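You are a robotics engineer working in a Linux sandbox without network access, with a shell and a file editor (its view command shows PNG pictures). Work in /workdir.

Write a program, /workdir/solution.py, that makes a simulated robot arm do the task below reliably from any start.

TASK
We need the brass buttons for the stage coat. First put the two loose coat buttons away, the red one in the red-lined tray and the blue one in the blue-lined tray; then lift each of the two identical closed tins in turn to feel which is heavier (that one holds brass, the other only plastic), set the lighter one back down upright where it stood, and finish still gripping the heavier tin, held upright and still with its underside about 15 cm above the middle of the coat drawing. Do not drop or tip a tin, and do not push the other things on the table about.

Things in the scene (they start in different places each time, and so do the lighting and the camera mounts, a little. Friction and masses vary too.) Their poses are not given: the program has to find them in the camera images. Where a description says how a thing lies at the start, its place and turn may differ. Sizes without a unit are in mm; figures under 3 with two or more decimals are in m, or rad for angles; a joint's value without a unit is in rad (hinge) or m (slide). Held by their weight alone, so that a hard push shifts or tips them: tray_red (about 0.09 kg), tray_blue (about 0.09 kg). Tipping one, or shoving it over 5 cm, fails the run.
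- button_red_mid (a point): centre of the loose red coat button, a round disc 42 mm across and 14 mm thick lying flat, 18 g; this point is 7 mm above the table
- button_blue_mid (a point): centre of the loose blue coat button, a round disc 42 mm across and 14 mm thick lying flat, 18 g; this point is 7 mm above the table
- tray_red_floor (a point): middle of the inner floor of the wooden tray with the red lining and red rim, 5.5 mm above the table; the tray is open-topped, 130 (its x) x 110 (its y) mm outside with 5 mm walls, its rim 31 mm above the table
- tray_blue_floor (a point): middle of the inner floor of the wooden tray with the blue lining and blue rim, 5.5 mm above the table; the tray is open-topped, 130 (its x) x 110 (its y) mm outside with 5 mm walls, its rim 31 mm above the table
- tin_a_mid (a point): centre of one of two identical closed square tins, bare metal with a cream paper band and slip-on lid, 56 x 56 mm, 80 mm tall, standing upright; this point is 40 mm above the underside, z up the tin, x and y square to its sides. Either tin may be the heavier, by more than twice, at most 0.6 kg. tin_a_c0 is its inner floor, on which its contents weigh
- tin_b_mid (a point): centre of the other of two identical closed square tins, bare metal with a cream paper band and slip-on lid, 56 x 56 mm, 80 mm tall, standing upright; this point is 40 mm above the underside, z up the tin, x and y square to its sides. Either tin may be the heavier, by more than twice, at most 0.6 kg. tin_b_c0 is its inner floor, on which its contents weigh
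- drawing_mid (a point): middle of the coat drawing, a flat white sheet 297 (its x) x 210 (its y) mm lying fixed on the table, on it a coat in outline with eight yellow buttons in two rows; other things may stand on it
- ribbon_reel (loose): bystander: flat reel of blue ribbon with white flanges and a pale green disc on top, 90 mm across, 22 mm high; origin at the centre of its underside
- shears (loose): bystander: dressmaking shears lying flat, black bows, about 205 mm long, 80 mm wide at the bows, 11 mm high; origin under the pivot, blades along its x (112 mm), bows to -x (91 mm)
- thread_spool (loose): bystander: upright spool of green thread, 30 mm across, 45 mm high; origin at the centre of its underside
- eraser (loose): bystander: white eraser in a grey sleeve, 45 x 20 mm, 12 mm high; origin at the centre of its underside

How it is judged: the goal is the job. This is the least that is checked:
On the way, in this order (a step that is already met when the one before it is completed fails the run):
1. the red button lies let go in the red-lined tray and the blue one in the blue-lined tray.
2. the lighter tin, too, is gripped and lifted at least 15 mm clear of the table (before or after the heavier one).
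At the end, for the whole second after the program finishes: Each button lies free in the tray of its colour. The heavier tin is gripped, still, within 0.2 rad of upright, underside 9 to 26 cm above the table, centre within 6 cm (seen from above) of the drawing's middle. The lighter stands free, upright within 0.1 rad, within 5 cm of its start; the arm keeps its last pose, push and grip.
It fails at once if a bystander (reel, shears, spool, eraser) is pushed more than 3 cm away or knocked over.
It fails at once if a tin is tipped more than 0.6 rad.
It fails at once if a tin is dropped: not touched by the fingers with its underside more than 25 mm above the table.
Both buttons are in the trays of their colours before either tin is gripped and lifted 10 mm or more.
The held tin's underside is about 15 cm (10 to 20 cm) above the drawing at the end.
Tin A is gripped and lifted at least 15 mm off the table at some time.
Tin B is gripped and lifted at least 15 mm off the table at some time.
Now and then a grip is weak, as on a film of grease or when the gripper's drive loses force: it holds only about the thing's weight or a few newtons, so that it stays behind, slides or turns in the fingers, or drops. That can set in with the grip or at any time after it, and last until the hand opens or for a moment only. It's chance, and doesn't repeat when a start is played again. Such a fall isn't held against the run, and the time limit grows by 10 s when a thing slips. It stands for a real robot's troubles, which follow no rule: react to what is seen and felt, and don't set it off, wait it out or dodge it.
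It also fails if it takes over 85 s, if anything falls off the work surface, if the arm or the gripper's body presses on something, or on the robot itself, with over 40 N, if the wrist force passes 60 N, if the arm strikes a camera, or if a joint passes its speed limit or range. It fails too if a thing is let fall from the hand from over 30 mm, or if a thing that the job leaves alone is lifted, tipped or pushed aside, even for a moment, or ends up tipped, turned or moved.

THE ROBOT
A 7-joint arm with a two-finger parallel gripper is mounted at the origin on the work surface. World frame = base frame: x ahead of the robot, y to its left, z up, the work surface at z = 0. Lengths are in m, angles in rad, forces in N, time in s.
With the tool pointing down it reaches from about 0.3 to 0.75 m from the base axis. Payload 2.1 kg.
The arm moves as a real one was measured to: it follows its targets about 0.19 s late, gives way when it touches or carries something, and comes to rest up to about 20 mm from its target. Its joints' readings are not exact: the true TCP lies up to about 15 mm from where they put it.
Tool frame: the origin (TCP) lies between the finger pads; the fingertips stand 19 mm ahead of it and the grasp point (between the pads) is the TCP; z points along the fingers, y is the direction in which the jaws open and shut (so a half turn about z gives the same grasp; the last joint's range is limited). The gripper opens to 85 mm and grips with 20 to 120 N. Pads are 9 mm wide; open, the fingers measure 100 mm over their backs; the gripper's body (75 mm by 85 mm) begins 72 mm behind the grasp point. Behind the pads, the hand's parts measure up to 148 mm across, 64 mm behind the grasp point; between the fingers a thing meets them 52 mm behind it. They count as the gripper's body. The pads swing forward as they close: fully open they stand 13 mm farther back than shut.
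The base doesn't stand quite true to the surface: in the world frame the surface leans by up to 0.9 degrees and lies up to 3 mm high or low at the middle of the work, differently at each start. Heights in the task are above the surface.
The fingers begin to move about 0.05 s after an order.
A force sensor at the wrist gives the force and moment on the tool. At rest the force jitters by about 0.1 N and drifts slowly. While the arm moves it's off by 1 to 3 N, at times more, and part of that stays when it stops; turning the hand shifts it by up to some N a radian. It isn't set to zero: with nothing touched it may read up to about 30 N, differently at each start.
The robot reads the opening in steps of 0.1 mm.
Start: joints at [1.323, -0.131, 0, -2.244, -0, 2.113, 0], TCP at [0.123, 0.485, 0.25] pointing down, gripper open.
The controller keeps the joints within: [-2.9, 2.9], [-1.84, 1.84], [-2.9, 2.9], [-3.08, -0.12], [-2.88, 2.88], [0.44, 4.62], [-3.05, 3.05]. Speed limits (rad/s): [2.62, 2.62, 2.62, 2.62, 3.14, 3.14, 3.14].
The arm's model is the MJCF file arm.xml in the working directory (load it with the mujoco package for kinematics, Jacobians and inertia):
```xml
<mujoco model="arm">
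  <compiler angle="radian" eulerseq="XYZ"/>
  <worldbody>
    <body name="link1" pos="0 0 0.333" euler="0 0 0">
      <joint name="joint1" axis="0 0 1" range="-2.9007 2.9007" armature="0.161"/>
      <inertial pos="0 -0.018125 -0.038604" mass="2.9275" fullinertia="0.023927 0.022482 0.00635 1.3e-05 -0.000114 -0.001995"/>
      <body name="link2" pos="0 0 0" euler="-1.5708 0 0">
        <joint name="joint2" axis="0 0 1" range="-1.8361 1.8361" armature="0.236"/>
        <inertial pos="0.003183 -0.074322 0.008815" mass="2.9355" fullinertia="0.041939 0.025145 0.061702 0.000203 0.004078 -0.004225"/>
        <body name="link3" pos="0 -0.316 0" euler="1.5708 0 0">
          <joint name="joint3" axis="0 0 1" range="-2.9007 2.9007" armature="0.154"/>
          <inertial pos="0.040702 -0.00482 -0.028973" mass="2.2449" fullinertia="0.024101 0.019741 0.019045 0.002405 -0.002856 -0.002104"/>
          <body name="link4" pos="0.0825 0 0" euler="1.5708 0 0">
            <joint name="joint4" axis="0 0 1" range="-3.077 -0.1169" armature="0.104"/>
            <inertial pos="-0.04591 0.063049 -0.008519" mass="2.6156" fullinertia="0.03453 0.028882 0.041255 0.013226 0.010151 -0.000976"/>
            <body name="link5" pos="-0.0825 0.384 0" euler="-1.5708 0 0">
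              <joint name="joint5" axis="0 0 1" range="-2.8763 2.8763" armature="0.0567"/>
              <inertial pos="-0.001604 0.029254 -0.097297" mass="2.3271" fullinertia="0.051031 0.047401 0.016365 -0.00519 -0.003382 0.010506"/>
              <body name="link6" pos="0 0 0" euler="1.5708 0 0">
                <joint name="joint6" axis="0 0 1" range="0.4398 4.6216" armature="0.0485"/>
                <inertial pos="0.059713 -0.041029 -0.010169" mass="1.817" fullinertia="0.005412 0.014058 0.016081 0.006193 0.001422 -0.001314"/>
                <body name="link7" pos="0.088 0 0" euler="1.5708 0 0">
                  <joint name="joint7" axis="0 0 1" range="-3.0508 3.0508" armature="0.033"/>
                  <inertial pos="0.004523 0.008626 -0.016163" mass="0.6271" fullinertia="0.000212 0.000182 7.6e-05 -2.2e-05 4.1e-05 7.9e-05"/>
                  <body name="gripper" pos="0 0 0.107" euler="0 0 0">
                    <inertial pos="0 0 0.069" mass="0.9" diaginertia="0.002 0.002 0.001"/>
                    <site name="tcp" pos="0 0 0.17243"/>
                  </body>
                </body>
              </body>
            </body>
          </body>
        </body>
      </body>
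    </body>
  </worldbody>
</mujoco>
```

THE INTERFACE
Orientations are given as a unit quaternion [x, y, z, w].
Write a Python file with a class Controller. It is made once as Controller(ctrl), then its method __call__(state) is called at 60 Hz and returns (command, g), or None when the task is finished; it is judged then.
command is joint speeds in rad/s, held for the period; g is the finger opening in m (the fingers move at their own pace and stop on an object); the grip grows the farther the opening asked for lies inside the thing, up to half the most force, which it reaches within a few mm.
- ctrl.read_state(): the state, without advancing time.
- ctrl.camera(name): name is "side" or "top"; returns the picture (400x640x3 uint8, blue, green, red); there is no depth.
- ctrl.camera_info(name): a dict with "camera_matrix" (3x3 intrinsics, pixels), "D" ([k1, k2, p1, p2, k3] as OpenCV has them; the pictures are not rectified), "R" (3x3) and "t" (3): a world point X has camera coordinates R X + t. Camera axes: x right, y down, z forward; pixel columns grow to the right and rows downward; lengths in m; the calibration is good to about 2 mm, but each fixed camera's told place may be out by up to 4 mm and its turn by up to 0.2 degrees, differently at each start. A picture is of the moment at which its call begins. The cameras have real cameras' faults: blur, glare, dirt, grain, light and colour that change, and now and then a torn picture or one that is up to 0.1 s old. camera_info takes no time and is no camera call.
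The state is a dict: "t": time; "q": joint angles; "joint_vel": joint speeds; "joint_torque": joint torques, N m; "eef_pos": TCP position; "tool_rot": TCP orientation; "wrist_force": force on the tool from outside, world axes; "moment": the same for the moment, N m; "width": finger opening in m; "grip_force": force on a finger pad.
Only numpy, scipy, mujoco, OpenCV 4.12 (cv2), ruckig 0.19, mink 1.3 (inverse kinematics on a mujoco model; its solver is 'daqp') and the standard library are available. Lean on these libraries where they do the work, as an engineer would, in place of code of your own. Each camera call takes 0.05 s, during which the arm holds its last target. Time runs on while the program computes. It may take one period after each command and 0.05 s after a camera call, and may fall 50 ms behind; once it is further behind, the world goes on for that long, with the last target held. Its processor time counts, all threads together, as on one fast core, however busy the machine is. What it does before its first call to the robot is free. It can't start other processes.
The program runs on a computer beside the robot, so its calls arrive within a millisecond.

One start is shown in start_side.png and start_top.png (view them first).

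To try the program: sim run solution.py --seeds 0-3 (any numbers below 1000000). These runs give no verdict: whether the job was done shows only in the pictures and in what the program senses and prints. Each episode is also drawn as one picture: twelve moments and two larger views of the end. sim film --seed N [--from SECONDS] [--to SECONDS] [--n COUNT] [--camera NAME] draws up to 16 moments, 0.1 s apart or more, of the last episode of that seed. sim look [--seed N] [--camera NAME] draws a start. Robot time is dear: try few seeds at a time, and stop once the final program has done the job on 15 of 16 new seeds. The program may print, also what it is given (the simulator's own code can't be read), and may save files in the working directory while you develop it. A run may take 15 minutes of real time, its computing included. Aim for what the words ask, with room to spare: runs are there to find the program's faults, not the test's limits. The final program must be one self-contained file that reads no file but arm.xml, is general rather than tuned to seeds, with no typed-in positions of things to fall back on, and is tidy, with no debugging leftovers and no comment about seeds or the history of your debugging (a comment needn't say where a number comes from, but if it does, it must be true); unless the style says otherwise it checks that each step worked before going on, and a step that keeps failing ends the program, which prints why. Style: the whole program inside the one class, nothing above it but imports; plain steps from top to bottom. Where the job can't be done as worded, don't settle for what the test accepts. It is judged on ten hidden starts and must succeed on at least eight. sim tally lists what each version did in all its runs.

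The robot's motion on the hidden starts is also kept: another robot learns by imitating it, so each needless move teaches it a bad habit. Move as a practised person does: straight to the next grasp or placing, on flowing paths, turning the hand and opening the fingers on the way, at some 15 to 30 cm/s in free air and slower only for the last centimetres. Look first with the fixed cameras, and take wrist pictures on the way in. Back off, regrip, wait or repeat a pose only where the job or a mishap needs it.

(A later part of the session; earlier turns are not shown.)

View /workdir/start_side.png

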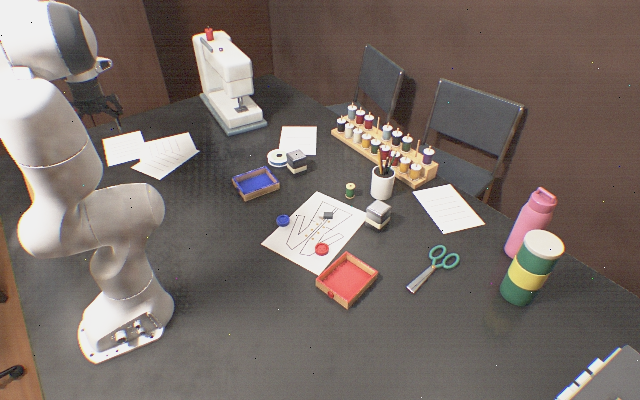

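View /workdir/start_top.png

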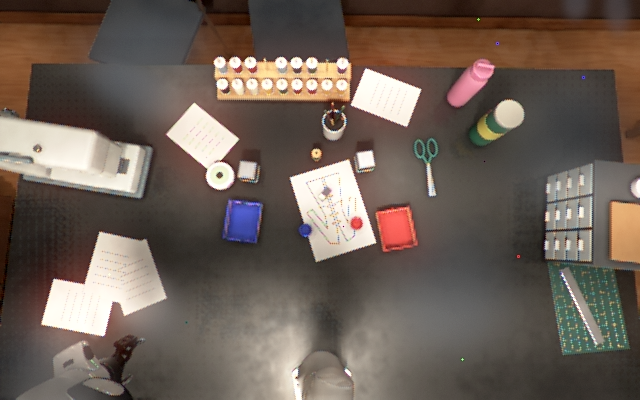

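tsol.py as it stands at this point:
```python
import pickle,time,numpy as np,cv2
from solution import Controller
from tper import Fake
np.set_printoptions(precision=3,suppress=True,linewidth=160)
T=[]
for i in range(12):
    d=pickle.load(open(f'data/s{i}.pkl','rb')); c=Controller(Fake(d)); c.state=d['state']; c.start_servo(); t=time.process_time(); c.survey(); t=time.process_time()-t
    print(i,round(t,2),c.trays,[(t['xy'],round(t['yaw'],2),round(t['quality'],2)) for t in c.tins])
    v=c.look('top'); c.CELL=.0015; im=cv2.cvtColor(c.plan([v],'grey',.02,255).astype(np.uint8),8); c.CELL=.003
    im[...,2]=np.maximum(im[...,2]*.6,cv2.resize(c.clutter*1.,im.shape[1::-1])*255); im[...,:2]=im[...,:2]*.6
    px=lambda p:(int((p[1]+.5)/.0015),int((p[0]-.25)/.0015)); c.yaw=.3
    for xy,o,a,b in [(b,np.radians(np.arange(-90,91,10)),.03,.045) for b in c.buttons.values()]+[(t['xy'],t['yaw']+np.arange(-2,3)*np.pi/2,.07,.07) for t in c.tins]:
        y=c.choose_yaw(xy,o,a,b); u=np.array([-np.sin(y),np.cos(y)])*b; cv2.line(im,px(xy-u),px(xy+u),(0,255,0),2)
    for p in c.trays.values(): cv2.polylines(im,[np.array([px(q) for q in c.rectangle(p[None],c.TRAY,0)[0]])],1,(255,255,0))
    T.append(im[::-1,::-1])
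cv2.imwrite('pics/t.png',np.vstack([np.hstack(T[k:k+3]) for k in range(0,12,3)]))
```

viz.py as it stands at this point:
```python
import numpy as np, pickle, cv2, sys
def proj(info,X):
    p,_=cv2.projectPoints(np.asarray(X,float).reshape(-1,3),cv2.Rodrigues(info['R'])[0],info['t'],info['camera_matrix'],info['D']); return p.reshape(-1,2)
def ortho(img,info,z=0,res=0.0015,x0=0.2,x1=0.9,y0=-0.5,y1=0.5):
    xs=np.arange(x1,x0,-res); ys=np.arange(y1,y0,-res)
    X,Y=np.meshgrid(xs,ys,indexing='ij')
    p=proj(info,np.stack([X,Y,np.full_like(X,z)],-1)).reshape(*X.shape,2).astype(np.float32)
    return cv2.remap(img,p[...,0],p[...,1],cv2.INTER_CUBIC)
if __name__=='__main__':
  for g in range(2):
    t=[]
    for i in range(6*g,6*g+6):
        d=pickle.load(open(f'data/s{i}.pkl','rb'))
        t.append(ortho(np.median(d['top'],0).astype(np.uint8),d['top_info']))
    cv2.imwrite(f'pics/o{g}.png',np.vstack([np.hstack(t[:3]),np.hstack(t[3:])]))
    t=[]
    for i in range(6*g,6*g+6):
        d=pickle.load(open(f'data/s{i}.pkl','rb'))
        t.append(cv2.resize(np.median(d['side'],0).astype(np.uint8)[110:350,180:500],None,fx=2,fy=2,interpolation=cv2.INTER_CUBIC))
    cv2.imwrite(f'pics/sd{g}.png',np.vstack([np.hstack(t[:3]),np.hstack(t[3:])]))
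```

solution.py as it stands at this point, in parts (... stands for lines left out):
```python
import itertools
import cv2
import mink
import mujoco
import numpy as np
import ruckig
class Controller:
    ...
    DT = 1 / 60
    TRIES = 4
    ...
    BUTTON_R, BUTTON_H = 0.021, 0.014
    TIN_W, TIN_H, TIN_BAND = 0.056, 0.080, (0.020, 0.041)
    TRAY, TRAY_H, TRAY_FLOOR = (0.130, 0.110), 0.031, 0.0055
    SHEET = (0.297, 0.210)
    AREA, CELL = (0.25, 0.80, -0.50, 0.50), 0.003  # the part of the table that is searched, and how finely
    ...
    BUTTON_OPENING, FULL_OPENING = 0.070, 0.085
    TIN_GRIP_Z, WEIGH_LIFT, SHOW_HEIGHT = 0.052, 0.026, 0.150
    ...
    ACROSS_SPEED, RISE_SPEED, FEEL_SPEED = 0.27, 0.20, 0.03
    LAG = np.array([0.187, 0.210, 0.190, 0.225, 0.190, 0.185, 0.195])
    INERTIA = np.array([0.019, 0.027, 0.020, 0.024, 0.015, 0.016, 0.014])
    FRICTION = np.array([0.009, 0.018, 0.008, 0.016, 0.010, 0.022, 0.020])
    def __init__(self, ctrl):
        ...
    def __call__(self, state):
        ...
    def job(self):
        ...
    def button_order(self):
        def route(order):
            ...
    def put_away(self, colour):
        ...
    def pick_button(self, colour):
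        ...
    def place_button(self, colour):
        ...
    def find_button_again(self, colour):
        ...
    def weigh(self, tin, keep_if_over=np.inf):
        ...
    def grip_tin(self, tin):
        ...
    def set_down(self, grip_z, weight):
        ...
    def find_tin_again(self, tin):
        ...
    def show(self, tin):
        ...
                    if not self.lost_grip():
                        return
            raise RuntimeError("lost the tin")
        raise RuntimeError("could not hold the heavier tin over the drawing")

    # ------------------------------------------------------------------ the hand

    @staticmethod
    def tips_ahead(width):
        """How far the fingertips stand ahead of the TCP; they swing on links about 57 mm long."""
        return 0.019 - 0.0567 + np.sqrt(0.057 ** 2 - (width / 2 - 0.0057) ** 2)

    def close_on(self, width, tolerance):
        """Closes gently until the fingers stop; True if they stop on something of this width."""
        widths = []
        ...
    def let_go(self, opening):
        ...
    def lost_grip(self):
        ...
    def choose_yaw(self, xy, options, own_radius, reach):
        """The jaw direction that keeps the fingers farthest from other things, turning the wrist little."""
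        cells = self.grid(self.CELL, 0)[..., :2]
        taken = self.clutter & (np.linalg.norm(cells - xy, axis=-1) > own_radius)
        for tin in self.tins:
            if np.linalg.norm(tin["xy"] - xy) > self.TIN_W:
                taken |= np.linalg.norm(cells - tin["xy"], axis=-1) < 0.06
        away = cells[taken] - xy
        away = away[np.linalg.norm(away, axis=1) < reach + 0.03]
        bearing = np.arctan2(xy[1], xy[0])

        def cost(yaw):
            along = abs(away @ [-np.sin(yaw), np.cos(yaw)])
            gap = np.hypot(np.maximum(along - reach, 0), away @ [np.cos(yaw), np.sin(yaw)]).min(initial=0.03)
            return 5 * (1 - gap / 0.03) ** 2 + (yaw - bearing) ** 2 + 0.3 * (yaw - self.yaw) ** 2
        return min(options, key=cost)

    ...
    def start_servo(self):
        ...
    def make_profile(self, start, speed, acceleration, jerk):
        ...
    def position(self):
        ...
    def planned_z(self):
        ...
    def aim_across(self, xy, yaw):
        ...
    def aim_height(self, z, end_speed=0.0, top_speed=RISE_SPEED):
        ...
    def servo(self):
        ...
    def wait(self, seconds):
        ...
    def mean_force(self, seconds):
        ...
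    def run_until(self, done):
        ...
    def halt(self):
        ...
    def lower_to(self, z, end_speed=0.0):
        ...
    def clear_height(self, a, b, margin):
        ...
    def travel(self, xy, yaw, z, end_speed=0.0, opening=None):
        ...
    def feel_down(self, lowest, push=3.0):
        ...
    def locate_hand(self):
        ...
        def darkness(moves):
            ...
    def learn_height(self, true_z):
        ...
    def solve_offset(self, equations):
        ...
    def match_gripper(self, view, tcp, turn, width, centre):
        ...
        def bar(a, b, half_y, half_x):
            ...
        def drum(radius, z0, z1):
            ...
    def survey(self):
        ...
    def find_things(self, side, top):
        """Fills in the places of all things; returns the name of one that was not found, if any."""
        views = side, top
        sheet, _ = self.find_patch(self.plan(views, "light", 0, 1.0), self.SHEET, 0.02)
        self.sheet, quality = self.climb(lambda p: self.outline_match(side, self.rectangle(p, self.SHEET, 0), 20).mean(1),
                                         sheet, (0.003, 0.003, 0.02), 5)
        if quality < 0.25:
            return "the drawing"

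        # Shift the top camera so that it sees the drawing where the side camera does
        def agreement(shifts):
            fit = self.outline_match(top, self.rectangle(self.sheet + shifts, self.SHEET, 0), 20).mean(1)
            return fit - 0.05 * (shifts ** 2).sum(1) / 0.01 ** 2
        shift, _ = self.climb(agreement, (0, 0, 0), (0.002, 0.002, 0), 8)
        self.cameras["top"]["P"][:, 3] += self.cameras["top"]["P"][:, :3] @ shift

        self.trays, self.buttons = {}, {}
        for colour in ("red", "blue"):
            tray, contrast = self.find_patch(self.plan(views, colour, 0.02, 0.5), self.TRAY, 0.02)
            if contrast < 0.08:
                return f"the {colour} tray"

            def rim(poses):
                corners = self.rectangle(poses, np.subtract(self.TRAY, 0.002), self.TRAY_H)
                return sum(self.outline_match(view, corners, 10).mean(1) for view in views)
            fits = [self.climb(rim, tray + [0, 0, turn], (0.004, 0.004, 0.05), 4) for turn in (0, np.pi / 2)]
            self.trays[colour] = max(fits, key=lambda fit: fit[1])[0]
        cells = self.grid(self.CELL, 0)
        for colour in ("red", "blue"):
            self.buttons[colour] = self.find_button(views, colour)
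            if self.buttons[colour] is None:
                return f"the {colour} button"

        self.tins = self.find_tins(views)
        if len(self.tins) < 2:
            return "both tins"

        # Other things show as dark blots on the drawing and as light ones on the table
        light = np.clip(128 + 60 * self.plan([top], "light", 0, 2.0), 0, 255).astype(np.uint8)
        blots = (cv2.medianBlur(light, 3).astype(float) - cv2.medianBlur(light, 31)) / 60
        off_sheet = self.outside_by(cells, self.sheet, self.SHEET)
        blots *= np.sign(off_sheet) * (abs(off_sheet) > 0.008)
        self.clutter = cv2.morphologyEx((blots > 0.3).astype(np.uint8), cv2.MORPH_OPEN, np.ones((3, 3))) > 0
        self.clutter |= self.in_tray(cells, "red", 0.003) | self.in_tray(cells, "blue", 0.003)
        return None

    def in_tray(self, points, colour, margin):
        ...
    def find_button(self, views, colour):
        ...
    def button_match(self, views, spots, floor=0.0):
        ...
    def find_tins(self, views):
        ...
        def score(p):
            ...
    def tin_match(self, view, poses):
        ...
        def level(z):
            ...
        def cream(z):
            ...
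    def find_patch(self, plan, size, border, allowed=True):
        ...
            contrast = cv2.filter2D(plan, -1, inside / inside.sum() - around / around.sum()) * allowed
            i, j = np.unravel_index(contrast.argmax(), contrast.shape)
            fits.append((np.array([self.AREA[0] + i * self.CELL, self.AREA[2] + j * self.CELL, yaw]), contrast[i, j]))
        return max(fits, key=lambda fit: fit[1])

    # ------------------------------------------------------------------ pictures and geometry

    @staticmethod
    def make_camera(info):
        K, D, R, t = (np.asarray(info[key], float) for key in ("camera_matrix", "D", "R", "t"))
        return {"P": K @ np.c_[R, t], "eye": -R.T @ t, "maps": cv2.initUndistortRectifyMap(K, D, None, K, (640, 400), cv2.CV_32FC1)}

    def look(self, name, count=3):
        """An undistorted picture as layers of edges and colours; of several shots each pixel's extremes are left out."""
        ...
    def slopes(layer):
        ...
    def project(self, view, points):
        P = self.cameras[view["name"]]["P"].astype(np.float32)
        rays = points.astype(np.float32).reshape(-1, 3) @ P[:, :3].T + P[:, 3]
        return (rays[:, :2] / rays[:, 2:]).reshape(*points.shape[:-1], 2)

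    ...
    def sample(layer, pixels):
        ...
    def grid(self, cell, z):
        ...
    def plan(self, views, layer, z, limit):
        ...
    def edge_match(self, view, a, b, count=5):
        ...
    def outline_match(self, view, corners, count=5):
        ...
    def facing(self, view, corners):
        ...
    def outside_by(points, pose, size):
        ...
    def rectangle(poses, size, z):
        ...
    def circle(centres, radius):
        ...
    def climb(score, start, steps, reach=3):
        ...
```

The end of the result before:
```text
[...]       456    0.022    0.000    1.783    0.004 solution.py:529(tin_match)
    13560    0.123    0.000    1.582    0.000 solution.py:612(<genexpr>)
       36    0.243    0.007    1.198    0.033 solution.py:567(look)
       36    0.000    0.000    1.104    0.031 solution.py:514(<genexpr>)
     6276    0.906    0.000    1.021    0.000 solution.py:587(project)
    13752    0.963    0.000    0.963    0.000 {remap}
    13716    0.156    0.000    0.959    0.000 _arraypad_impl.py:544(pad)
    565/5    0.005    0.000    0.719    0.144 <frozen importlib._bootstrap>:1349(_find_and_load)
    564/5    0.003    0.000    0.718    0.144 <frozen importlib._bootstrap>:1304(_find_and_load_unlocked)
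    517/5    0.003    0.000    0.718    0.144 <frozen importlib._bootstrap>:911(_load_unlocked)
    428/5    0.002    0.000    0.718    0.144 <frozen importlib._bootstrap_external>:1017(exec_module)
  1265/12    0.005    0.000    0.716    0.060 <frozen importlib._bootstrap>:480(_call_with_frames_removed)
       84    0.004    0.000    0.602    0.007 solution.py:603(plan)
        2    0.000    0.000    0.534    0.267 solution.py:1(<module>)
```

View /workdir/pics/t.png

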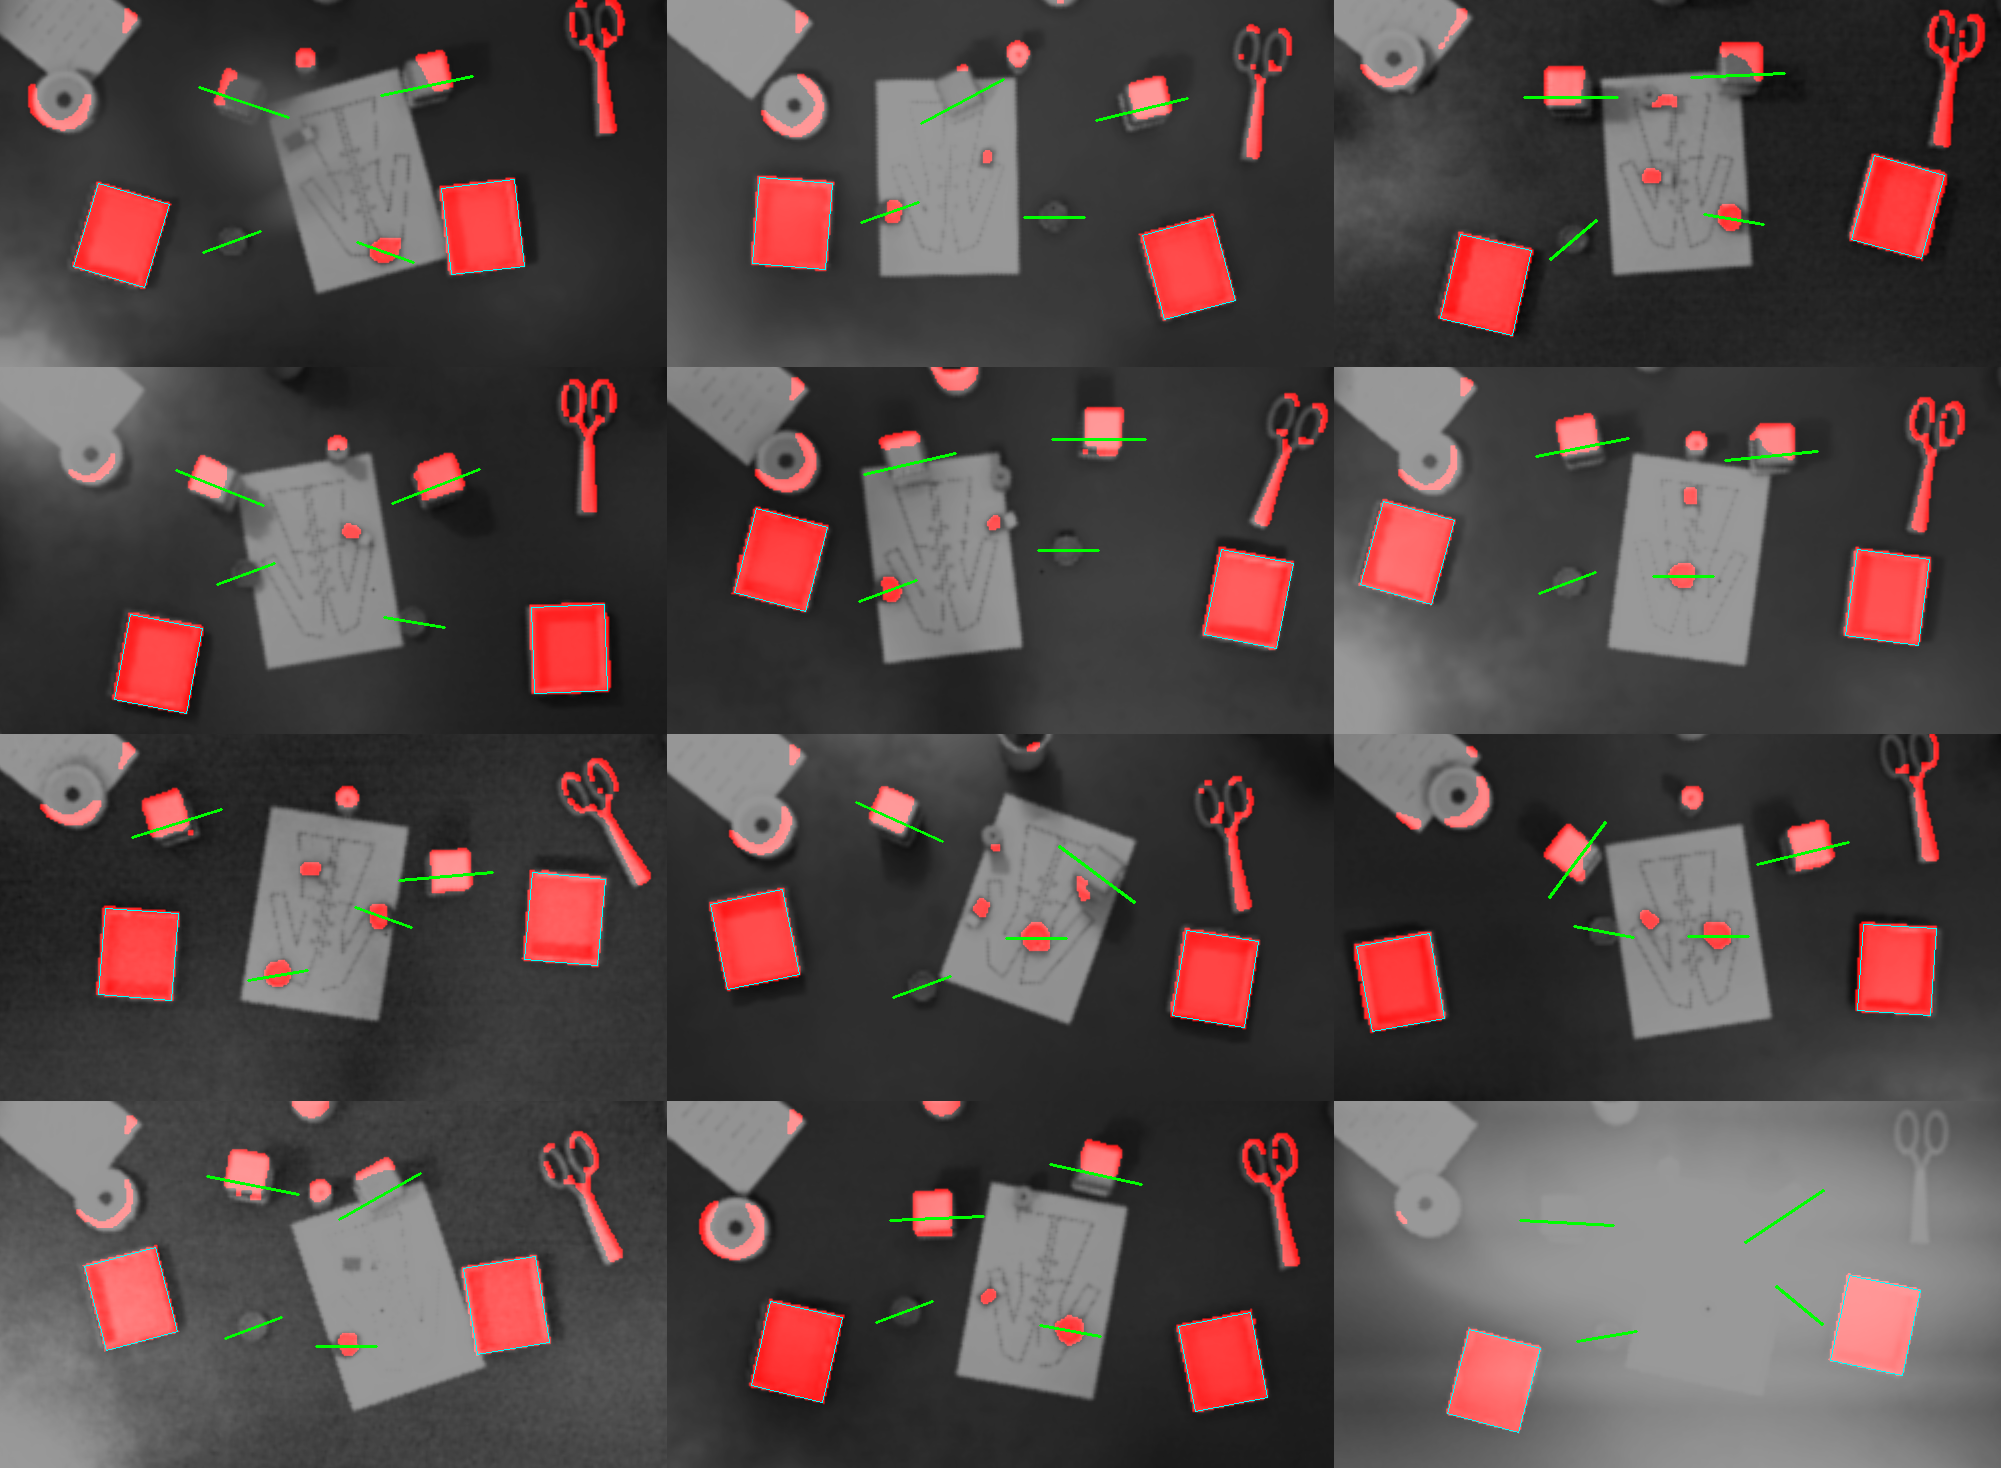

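```bash
cd /workdir; cat > ed.py <<'E'
class Ed:
    def __init__(s): s.s=open('solution.py').read()
    def rep(s,a,b):
        assert s.s.count(a)==1,(s.s.count(a),a)
        s.s=s.s.replace(a,b)
    def span(s,a,b,new):
        i=s.s.index(a); j=s.s.index(b,i); s.s=s.s[:i]+new+s.s[j:]
    def save(s): open('solution.py','w').write(s.s)
E
python - <<'E'
from ed import Ed
e=Ed()
e.span('        P = self.cameras[view["name"]]["P"].astype','    @staticmethod\n    def sample','''        pixels = cv2.perspectiveTransform(points.astype(np.float32).reshape(1, -1, 3), self.cameras[view["name"]]["P"])
        return pixels.reshape(*points.shape[:-1], 2)

''')
e.rep("blots > 0.3","blots > 0.2")
e.rep("< reach + 0.03]","< reach + 0.035]")
e.rep("min(initial=0.03)","min(initial=0.035)")
e.rep("5 * (1 - gap / 0.03) ** 2","10 * (1 - gap / 0.035) ** 2")
e.save()
E
python tsol.py | cut -c1-60 | head -3
cat > go.sh <<'E'
cat solution.py tail.txt > dev.py; sim run dev.py --seeds $1
E
sh go.sh 0-1
```

```text
0 0.78 {'red': array([ 0.447,  0.318, -0.292]), 'blue': arra
1 0.7 {'red': array([ 0.398, -0.282,  0.262]), 'blue': array
2 0.77 {'red': array([ 0.373,  0.272, -0.232]), 'blue': arra
seed 0: stopped at 4.03 s: the force at the wrist passed 60 N (4.03 s, 0.36 s of it while the program computed)
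  peaks (forces smoothed over 0.04 s; joint_speed as a share of its limit): {'wrist_N': 86.41, 'joint_speed': 0.3}
  printed:
    0.00 survey 0.76 tins [(array([646.5, 134.5]), 72, 0.64), (array([ 671.5, -140. ]), 12, 0.62)] key 156713
    3.26 hand [-0.3 -4.2  6.7] ('cap', array([ 0. , -0.5,  0. ]), 0.8, array([ 0.6, -1.2]), 0.49) at [444.9 155.2  61.2]
seed 1: ran (14.63 s, 0.37 s of it while the program computed)
  peaks (forces smoothed over 0.04 s; joint_speed as a share of its limit): {'wrist_N': 38.26, 'joint_speed': 0.29}
  printed:
    0.00 survey 0.77 tins [(array([ 636. , -212.3]), 13, 0.73), (array([648.8,  57.1]), 28, 0.61)] key 50183
    3.37 hand [-1.1 -9.   6.1] ('cap', array([ 1.2, -7.2,  0. ]), 0.85, array([ 1.2, -0.2]), 0.44) at [487.3 168.9  61.6]
    4.12 feel True 0.02s z 33.7 w 70.0 gf 1
    The blue button is not in the fingers; looking for it.
    5.00 feel True 0.50s z 22.6 w 70.0 gf 1
    The blue button is not in the fingers; looking for it.
    5.62 feel True 0.02s z 22.1 w 70.0 gf 5
    5.62 touch offset [ 3.5 -0.2 -4.9] err [0.8 0.7 2.3]
    7.22 close False w 22.0 gf 1 yaw 0.35 err [2.7 2.9 3.8] [-1.4  0.6 -0. ] dF [ 1.3 -2.3 -5.7]
    The blue button is not in the fingers; looking for it.
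    10.13 feel True 0.32s z 11.1 w 70.0 gf 9
    10.13 touch offset [ 3.5 -0.2 -4.8] err [-0.8  0.2  1.1]
    11.73 close False w 31.2 gf 54 yaw 0.17 err [0.4 0.6 3.5] [1.2 0.8 5.2] dF [-2.8 -0.8 16.9]
    The blue button is not in the fingers; looking for it.
    Stopped at 13.1 s: could not get the blue button into its tray
    13.08 end [488.7 163.9 150.7] sheet [536.2  79.7] F 2.4
seed 0 drawn, picture: /workdir/pics/film_20_0.png
seed 1 drawn, picture: /workdir/pics/film_20_1.png
2 run
```

```bash
cd /workdir; cat > lg.py <<'E'
import pickle,sys,numpy as np
from scipy.spatial.transform import Rotation as Ro
np.set_printoptions(precision=1,suppress=True,linewidth=200)
d=pickle.load(open(f'data/r{sys.argv[1]}.pkl','rb')); a,b,n=float(sys.argv[2]),float(sys.argv[3]),int(sys.argv[4])
for l in d['log'][::n]:
    if a<=l['t']<=b: print('%.2f'%l['t'],l['pos']*1e3,'e',l['err'],'F',l['wrist_force'],'M',l['moment']*100,'w %.1f g %.0f gf %.1f'%(l['width']*1e3,l['g']*1e3,l['grip_force']),'tilt',Ro.from_quat(l['tool_rot']).as_matrix()[:2,2]*57.3,l['step'].split('/')[-2:])
E
python lg.py 50183 0.7 5.7 4
python - <<'E'
import pickle,numpy as np,cv2
from viz import proj
from scipy.spatial.transform import Rotation as Ro
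d=pickle.load(open('data/r50183.pkl','rb')); T=[]
for t,n,im in d['pics'][8:11]:
    l=min(d['log'],key=lambda l:abs(l['t']-t)); R=Ro.from_quat(l['tool_rot']).as_matrix(); print(t,l['q'])
    c=proj(d['info'][n],l['eef_pos']-R[:,2]*.06)[0].astype(int)
    im=cv2.resize(cv2.getRectSubPix(im,(111,131),tuple(map(float,c))),None,fx=5,fy=5,interpolation=cv2.INTER_CUBIC)
    for X in ([0,0,0],[0,.037,.011],[0,-.037,.011],[0,0,-.072],[0,0,-.172]):
        cv2.circle(im,tuple(((proj(d['info'][n],l['eef_pos']+R@X)[0]-c+[55,65]+.5)*5).astype(int)),2,(0,255,0),-1)
    T.append(im)
cv2.imwrite('pics/t.png',np.hstack(T))
E
```

View /workdir/pics/t.png

```text
0.83 [122.6 484.7 248.6] e [-0.3  0.3  0.4] F [ 0.6 -4.1 -1.9] M [-3.4 -0.6 -4.5] w 84.1 g 70 gf 0.0 tilt [-0.  -0.2] ['travel', 'run_until']
0.90 [122.6 484.8 248.5] e [-1.9  1.8  2.2] F [ 0.6 -4.2 -1.7] M [-6.3  1.6 -4.2] w 74.5 g 70 gf 0.0 tilt [-0.  -0.2] ['travel', 'run_until']
0.97 [123.6 483.4 246.6] e [-4.9  3.9  4.6] F [-0.5 -2.8  0.1] M [ 2.9 16.6 -3.4] w 70.0 g 70 gf 0.0 tilt [-0.1 -0.3] ['travel', 'run_until']
1.03 [129.1 479.2 238.9] e [-6.4  6.   3.3] F [-2.5 -2.9  1.9] M [14.1 21.9 -3.6] w 70.0 g 70 gf 0.0 tilt [-0.1 -0.2] ['travel', 'run_until']
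1.10 [140.7 469.5 225.1] e [-4.8  5.1 -3.2] F [-3.  -2.2 -1.6] M [13.1 16.9 -5.7] w 70.0 g 70 gf 0.0 tilt [-0.1 -0.2] ['travel', 'run_until']
1.17 [156.5 453.8 210.6] e [ -1.2   0.2 -10.4] F [-2.  -4.9 -6.2] M [-1.3  6.4 -4.6] w 70.0 g 70 gf 0.0 tilt [-0.2 -0.6] ['travel', 'run_until']
1.23 [173.5 437.5 201.8] e [  2.6  -4.3 -11.8] F [ 0.8 -4.7 -4.6] M [-16.   -3.7  -4.8] w 70.0 g 70 gf 0.0 tilt [-0.4 -0.9] ['travel', 'run_until']
1.30 [189.3 425.8 200.4] e [ 4.9 -4.1 -5.9] F [ 1.4 -5.3 -1.3] M [-14.8 -11.7  -4.4] w 70.0 g 70 gf 0.0 tilt [-0.3 -0.6] ['travel', 'run_until']
1.37 [201.5 418.1 202. ] e [3.7 0.2 3. ] F [ 2.7 -3.9  0.3] M [ -6.5 -11.4  -6.2] w 70.0 g 70 gf 0.0 tilt [-0.   0.1] ['travel', 'run_until']
1.43 [210.2 410.5 200.4] e [-1.   4.5  8.8] F [ 2.6 -2.2 -1.1] M [ 2.9  3.5 -4.6] w 70.0 g 70 gf 0.0 tilt [0.2 0.5] ['travel', 'run_until']
1.50 [218.7 399.8 192.9] e [-6.   5.7  8.6] F [-1.1 -3.4 -0.5] M [ 5.3 12.9 -5.2] w 70.0 g 70 gf 0.0 tilt [0.2 0.5] ['travel', 'run_until']
1.57 [230.3 385.5 181.2] e [-7.9  3.4  4.2] F [-1.4 -2.6 -2.1] M [ 2.5 13.1 -6.2] w 70.0 g 70 gf 0.0 tilt [0.1 0.2] ['travel', 'run_until']
1.63 [244.8 368.9 168.4] e [-6.9 -1.3 -1.2] F [-1.2 -3.2 -3.8] M [-7.6  6.6 -5.7] w 70.0 g 70 gf 0.0 tilt [-0.2 -0.2] ['travel', 'run_until']
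1.70 [260.4 353.3 157.1] e [-4.7 -4.9 -5.2] F [-0.7 -6.2 -3.7] M [-15.7   0.9  -7. ] w 70.0 g 70 gf 0.0 tilt [-0.4 -0.5] ['travel', 'run_until']
1.77 [275.6 341.9 148.8] e [-2.9 -4.3 -6.2] F [-0.3 -4.5 -2.4] M [-13.8  -3.8  -5.8] w 70.0 g 70 gf 0.0 tilt [-0.5 -0.6] ['travel', 'run_until']
1.83 [289.4 333.7 143.1] e [-2.6 -0.6 -4.5] F [ 1.1 -3.6 -0.2] M [-2.3 -2.5 -5.8] w 70.0 g 70 gf 0.0 tilt [-0.4 -0.4] ['travel', 'run_until']
1.90 [301.6 325.4 138.4] e [-3.9  3.  -1.9] F [ 0.5 -2.8 -0.4] M [ 4.2  1.5 -6.4] w 70.0 g 70 gf 0.0 tilt [-0.3 -0.3] ['travel', 'run_until']
1.97 [313.7 314.9 133.4] e [-5.2  4.5  0.4] F [-0.5 -1.9 -1. ] M [ 3.8  6.2 -4.9] w 70.0 g 70 gf 0.0 tilt [-0.2 -0.2] ['travel', 'run_until']
2.03 [327.1 302.1 127.4] e [-5.3  3.7  1.8] F [-0.6 -3.1 -1.7] M [ 1.4  7.3 -7. ] w 70.0 g 70 gf 0.0 tilt [-0.1 -0.1] ['travel', 'run_until']
2.10 [342.  288.5 120.9] e [-3.9  2.   2.6] F [ 0.2 -4.  -2. ] M [-2.4  1.1 -6.8] w 70.0 g 70 gf 0.0 tilt [0.1 0.1] ['travel', 'run_until']
2.17 [357.8 276.  114.7] e [-1.4  1.5  3.8] F [ 1.3 -4.2 -3.2] M [-10.1   2.5  -6.4] w 70.0 g 70 gf 0.0 tilt [0.5 0.4] ['travel', 'run_until']
2.23 [373.2 265.2 109.3] e [0.4 2.6 5.7] F [ 2.7 -4.1 -2.7] M [-7.4  1.2 -6.3] w 70.0 g 70 gf 0.0 tilt [0.8 0.6] ['travel', 'run_until']
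2.30 [386.8 255.1 103.7] e [0.6 4.4 7.4] F [ 1.7 -3.8 -1.2] M [-2.7  3.1 -6.4] w 70.0 g 70 gf 0.0 tilt [0.7 0.5] ['travel', 'run_until']
2.37 [399.7 244.8  97. ] e [0.  6.1 7.6] F [ 0.9 -3.2 -0.7] M [ 1.2  5.5 -7.1] w 70.0 g 70 gf 0.0 tilt [0.6 0.4] ['travel', 'run_until']
2.43 [413.  233.5  89. ] e [-0.1  6.8  5.1] F [-1.  -5.4 -2. ] M [ 1.3  6.5 -6.3] w 70.0 g 70 gf 0.0 tilt [0.7 0.4] ['travel', 'run_until']
2.50 [426.6 220.7  81.6] e [-0.   6.   0.6] F [ 0.6 -3.2 -3. ] M [-0.8  7.7 -7.7] w 70.0 g 70 gf 0.0 tilt [0.6 0.3] ['travel', 'run_until']
2.57 [441.4 207.7  78.4] e [ 1.4  4.9 -1.7] F [-0.4 -3.9 -5.6] M [-8.1 13.3 -7.5] w 70.0 g 70 gf 0.0 tilt [0.7 0.3] ['travel', 'run_until']
2.63 [457.5 195.4  80.9] e [4.7 4.  0.9] F [ 1.4 -4.1 -1.7] M [-0.1 -9.7 -7.3] w 70.0 g 70 gf 0.0 tilt [0.9 0.4] ['travel', 'run_until']
2.70 [468.2 182.4  85.1] e [4.2 0.9 5.1] F [ 1.4 -6.3 -0.1] M [-7.9 -7.1 -6.3] w 70.0 g 70 gf 0.0 tilt [0.4 0.1] ['travel', 'run_until']
2.77 [475.5 171.8  87.5] e [ 3.  -2.2  7.6] F [ 0.5 -5.7  0.3] M [-17.   -4.8  -7.7] w 70.0 g 70 gf 0.0 tilt [-0. -0.] ['travel', 'run_until']
2.83 [479.3 165.9  85.8] e [ 1.4 -3.3  6.9] F [ 1.7 -6.3 -0.4] M [-18.1 -14.   -6.7] w 70.0 g 70 gf 0.0 tilt [-0.1 -0.1] ['travel', 'run_until']
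2.90 [477.3 164.6  80.6] e [-3.3 -2.2  4.5] F [ 0.1 -5.3 -1.2] M [-12.4  -4.8  -7.4] w 70.0 g 70 gf 0.0 tilt [-0.7 -0.2] ['travel', 'run_until']
2.97 [475.5 167.7  73.7] e [-6.   1.7  2.2] F [-1.4 -4.5 -1.4] M [-3.5 11.6 -6.9] w 70.0 g 70 gf 0.0 tilt [-0.9 -0.2] ['travel', 'run_until']
3.03 [478.1 172.5  66. ] e [-3.4  6.5 -0.7] F [ 0.4 -3.5 -1.5] M [12.1 -3.6 -7.3] w 70.0 g 70 gf 0.0 tilt [-0.   0.1] ['travel', 'run_until']
3.10 [478.3 173.2  57.1] e [-3.2  7.2 -5.5] F [ 0.5 -3.7 -2.4] M [ 9.8 -9.4 -7.1] w 70.0 g 70 gf 0.0 tilt [0.1 0.2] ['travel', 'run_until']
3.17 [475.3 170.2  49.7] e [ -6.1   4.2 -10.8] F [-0.5 -4.  -3.6] M [ 0.3  4.1 -6.7] w 70.0 g 70 gf 0.0 tilt [-0.6 -0.1] ['travel', 'run_until']
3.23 [475.9 167.4  48.2] e [ -5.6   1.4 -11.8] F [-1.  -4.8 -4.9] M [-9.3 18.3 -6.4] w 70.0 g 70 gf 0.0 tilt [-0.8 -0.2] ['travel', 'run_until']
3.30 [481.4 167.3  53.6] e [-0.   1.3 -6.4] F [-0.2 -4.4 -3.6] M [-6.1  4.9 -6.3] w 70.0 g 70 gf 0.0 tilt [-0.1  0. ] ['pick_button', 'wait']
3.37 [486.2 160.   67.7] e [5.8 2.9 1.6] F [ 0.4 -4.3 -1.4] M [  2.9 -14.1  -6.6] w 70.0 g 70 gf 0.0 tilt [0.8 0.3] ['lower_to', 'run_until']
3.73 [476.2 156.6  68.2] e [-4.4 -0.8  2.5] F [-0.2 -4.2 -2.3] M [-2.3  4.9 -7.5] w 70.0 g 70 gf 0.0 tilt [-0.4 -0.1] ['lower_to', 'run_until']
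3.80 [476.1 156.6  68. ] e [-4.6 -2.4  4.1] F [-0.3 -4.6 -2.2] M [-4.9  8.7 -5.9] w 70.0 g 70 gf 0.0 tilt [-0.4 -0.1] ['lower_to', 'run_until']
3.87 [478.9 158.5  67.8] e [-2.1 -3.   8.4] F [-0.5 -5.6 -1.5] M [-14.    3.2  -6.6] w 70.0 g 70 gf 0.0 tilt [-0.  0.] ['lower_to', 'run_until']
3.93 [482.1 163.9  63.8] e [ 1.  -0.2 11.2] F [-0.8 -4.9 -1.3] M [-7.5 -7.1 -7.5] w 70.0 g 70 gf 0.0 tilt [0.5 0.2] ['lower_to', 'run_until']
4.00 [481.8 170.4  52.9] e [0.4 4.8 8.3] F [-0.1 -3.2 -0.8] M [ 8.3 -3.6 -6.7] w 70.0 g 70 gf 0.0 tilt [0.5 0.3] ['lower_to', 'run_until']
4.07 [478.8 173.9  36.9] e [-2.7  7.9  0.3] F [-0.4 -1.3 -1.8] M [14.9  8.9 -7.3] w 70.0 g 70 gf 0.0 tilt [0.1 0.1] ['lower_to', 'run_until']
4.13 [486.  172.8  33.3] e [4.5 6.8 3.6] F [ 1.2 -2.7  0.1] M [ 10.7 -14.5  -6.8] w 70.0 g 70 gf 0.1 tilt [1.  0.2] ['find_button_again', 'wait']
4.20 [487.4 167.4  29.2] e [5.9 1.4 3.9] F [ 1.1 -4.9 -0.6] M [ -2.7 -14.8  -7.6] w 70.0 g 70 gf 0.0 tilt [0.7 0.1] ['find_button_again', 'wait']
4.27 [485.3 162.7  23.3] e [ 3.8 -3.3 -0.5] F [ 1.  -6.2 -2.6] M [-15.6   3.1  -7.3] w 70.0 g 70 gf 0.0 tilt [ 0.1 -0.1] ['find_button_again', 'wait']
4.33 [485.5 162.8  23.3] e [ 4.  -3.2 -1.9] F [-0.4 -5.6 -2.1] M [-8.1 19.4 -6.9] w 70.0 g 70 gf 0.0 tilt [ 0.1 -0.1] ['travel', 'run_until']
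4.55 [487.  171.8  38.9] e [ 5.5  5.8 10.8] F [ 0.9 -3.9 -0.9] M [ 1.6  5.4 -6.7] w 70.0 g 70 gf 0.0 tilt [0.8 0.2] ['pick_button', 'feel_down']
4.62 [486.6 172.1  42.4] e [ 5.1  6.1 10.9] F [ 0.8 -3.3  0.4] M [ 7.2 -4.3 -6. ] w 70.0 g 70 gf 0.0 tilt [0.8 0.2] ['pick_button', 'feel_down']
4.68 [483.6 169.   41. ] e [2.1 3.  6.9] F [ 1.1 -4.6 -1.6] M [ 3.6 -2.2 -5.9] w 70.0 g 70 gf 0.0 tilt [0.3 0.1] ['pick_button', 'feel_down']
4.75 [479.3 164.8  37.1] e [-2.3 -1.2  2.1] F [ 0.1 -4.8 -1.4] M [-7.1  6.8 -7. ] w 70.0 g 70 gf 0.0 tilt [-0.2 -0.2] ['pick_button', 'feel_down']
4.82 [475.9 162.3  33. ] e [-5.6 -3.7 -0.8] F [-0.8 -5.1 -2.1] M [-8.3  7.9 -8. ] w 70.0 g 70 gf 0.0 tilt [-0.7 -0.3] ['pick_button', 'feel_down']
4.88 [474.8 162.1  28.8] e [-6.7 -3.9 -3.1] F [-0.4 -4.7 -1.4] M [-2.2  8.2 -8.2] w 70.0 g 70 gf 0.0 tilt [-0.9 -0.4] ['pick_button', 'feel_down']
4.95 [476.7 162.9  23.6] e [-4.8 -3.1 -6.3] F [-1.1 -5.1 -2.3] M [-1.4  1.8 -7.4] w 70.0 g 70 gf 0.0 tilt [-0.4 -0.2] ['pick_button', 'feel_down']
5.02 [478.2 163.2  23.3] e [-3.3 -2.8 -4.6] F [-1.5 -5.6 -0.2] M [-3.4 13.9 -7.8] w 70.0 g 70 gf 0.0 tilt [-0.2 -0.2] ['find_button_again', 'wait']
5.08 [480.8 164.4  24.9] e [-0.7 -1.6 -1.2] F [-0.2 -3.7 -1. ] M [ 1.7 -3.9 -4.8] w 70.0 g 70 gf 0.0 tilt [ 0.  -0.1] ['find_button_again', 'wait']
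5.15 [481.8 165.   24.4] e [ 0.3 -1.  -0.9] F [ 0.4 -4.2 -0.8] M [ 2.2 -4.1 -6.8] w 70.0 g 70 gf 0.0 tilt [ 0.  -0.1] ['find_button_again', 'wait']
5.22 [481.1 164.8  22.4] e [-0.4 -1.1 -2.9] F [ 0.3 -4.4  3.4] M [-30.1 -59.9   7.2] w 70.0 g 70 gf 5.0 tilt [-0.1 -0.1] ['travel', 'run_until']
5.43 [483.5 166.1  24. ] e [ 2.   0.1 -0.9] F [ 0.1 -4.5 -2. ] M [-1.6  1.7 -7.1] w 70.0 g 70 gf 0.0 tilt [ 0.2 -0. ] ['travel', 'run_until']
5.50 [483.6 166.1  23.9] e [1.8 0.3 0.7] F [-0.1 -4.5 -1.4] M [ 0.2  0.8 -7.8] w 70.0 g 70 gf 0.0 tilt [ 0.2 -0. ] ['travel', 'run_until']
5.57 [482.6 165.9  22.3] e [0.4 0.4 1.4] F [ 1.6 -3.7  0.4] M [  3.1 -16.4  -4.6] w 70.0 g 70 gf 0.7 tilt [-0. -0.] ['travel', 'run_until']
5.63 [488.3 175.   11.3] e [0.8 1.3 3.3] F [-1.2 -2.8  7.8] M [-26.7  28.8  -7.5] w 70.0 g 70 gf 4.7 tilt [0.1 0.1] ['pick_button', 'wait']
5.70 [489.8 175.6  11.3] e [2.3 2.8 3.7] F [-2.7 -2.   6.3] M [41.  49.7 -8.6] w 70.0 g 70 gf 4.4 tilt [0.4 0.2] ['pick_button', 'wait']
3.3667 [ 3.30514077e-01  2.25357243e-01  2.90596721e-03 -2.36139490e+00
 -9.30433889e-06  2.60228145e+00 -1.90240507e-01]
3.3667 [ 3.30514077e-01  2.25357243e-01  2.90596721e-03 -2.36139490e+00
 -9.30433889e-06  2.60228145e+00 -1.90240507e-01]
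3.3667 [ 3.30514077e-01  2.25357243e-01  2.90596721e-03 -2.36139490e+00
 -9.30433889e-06  2.60228145e+00 -1.90240507e-01]
```

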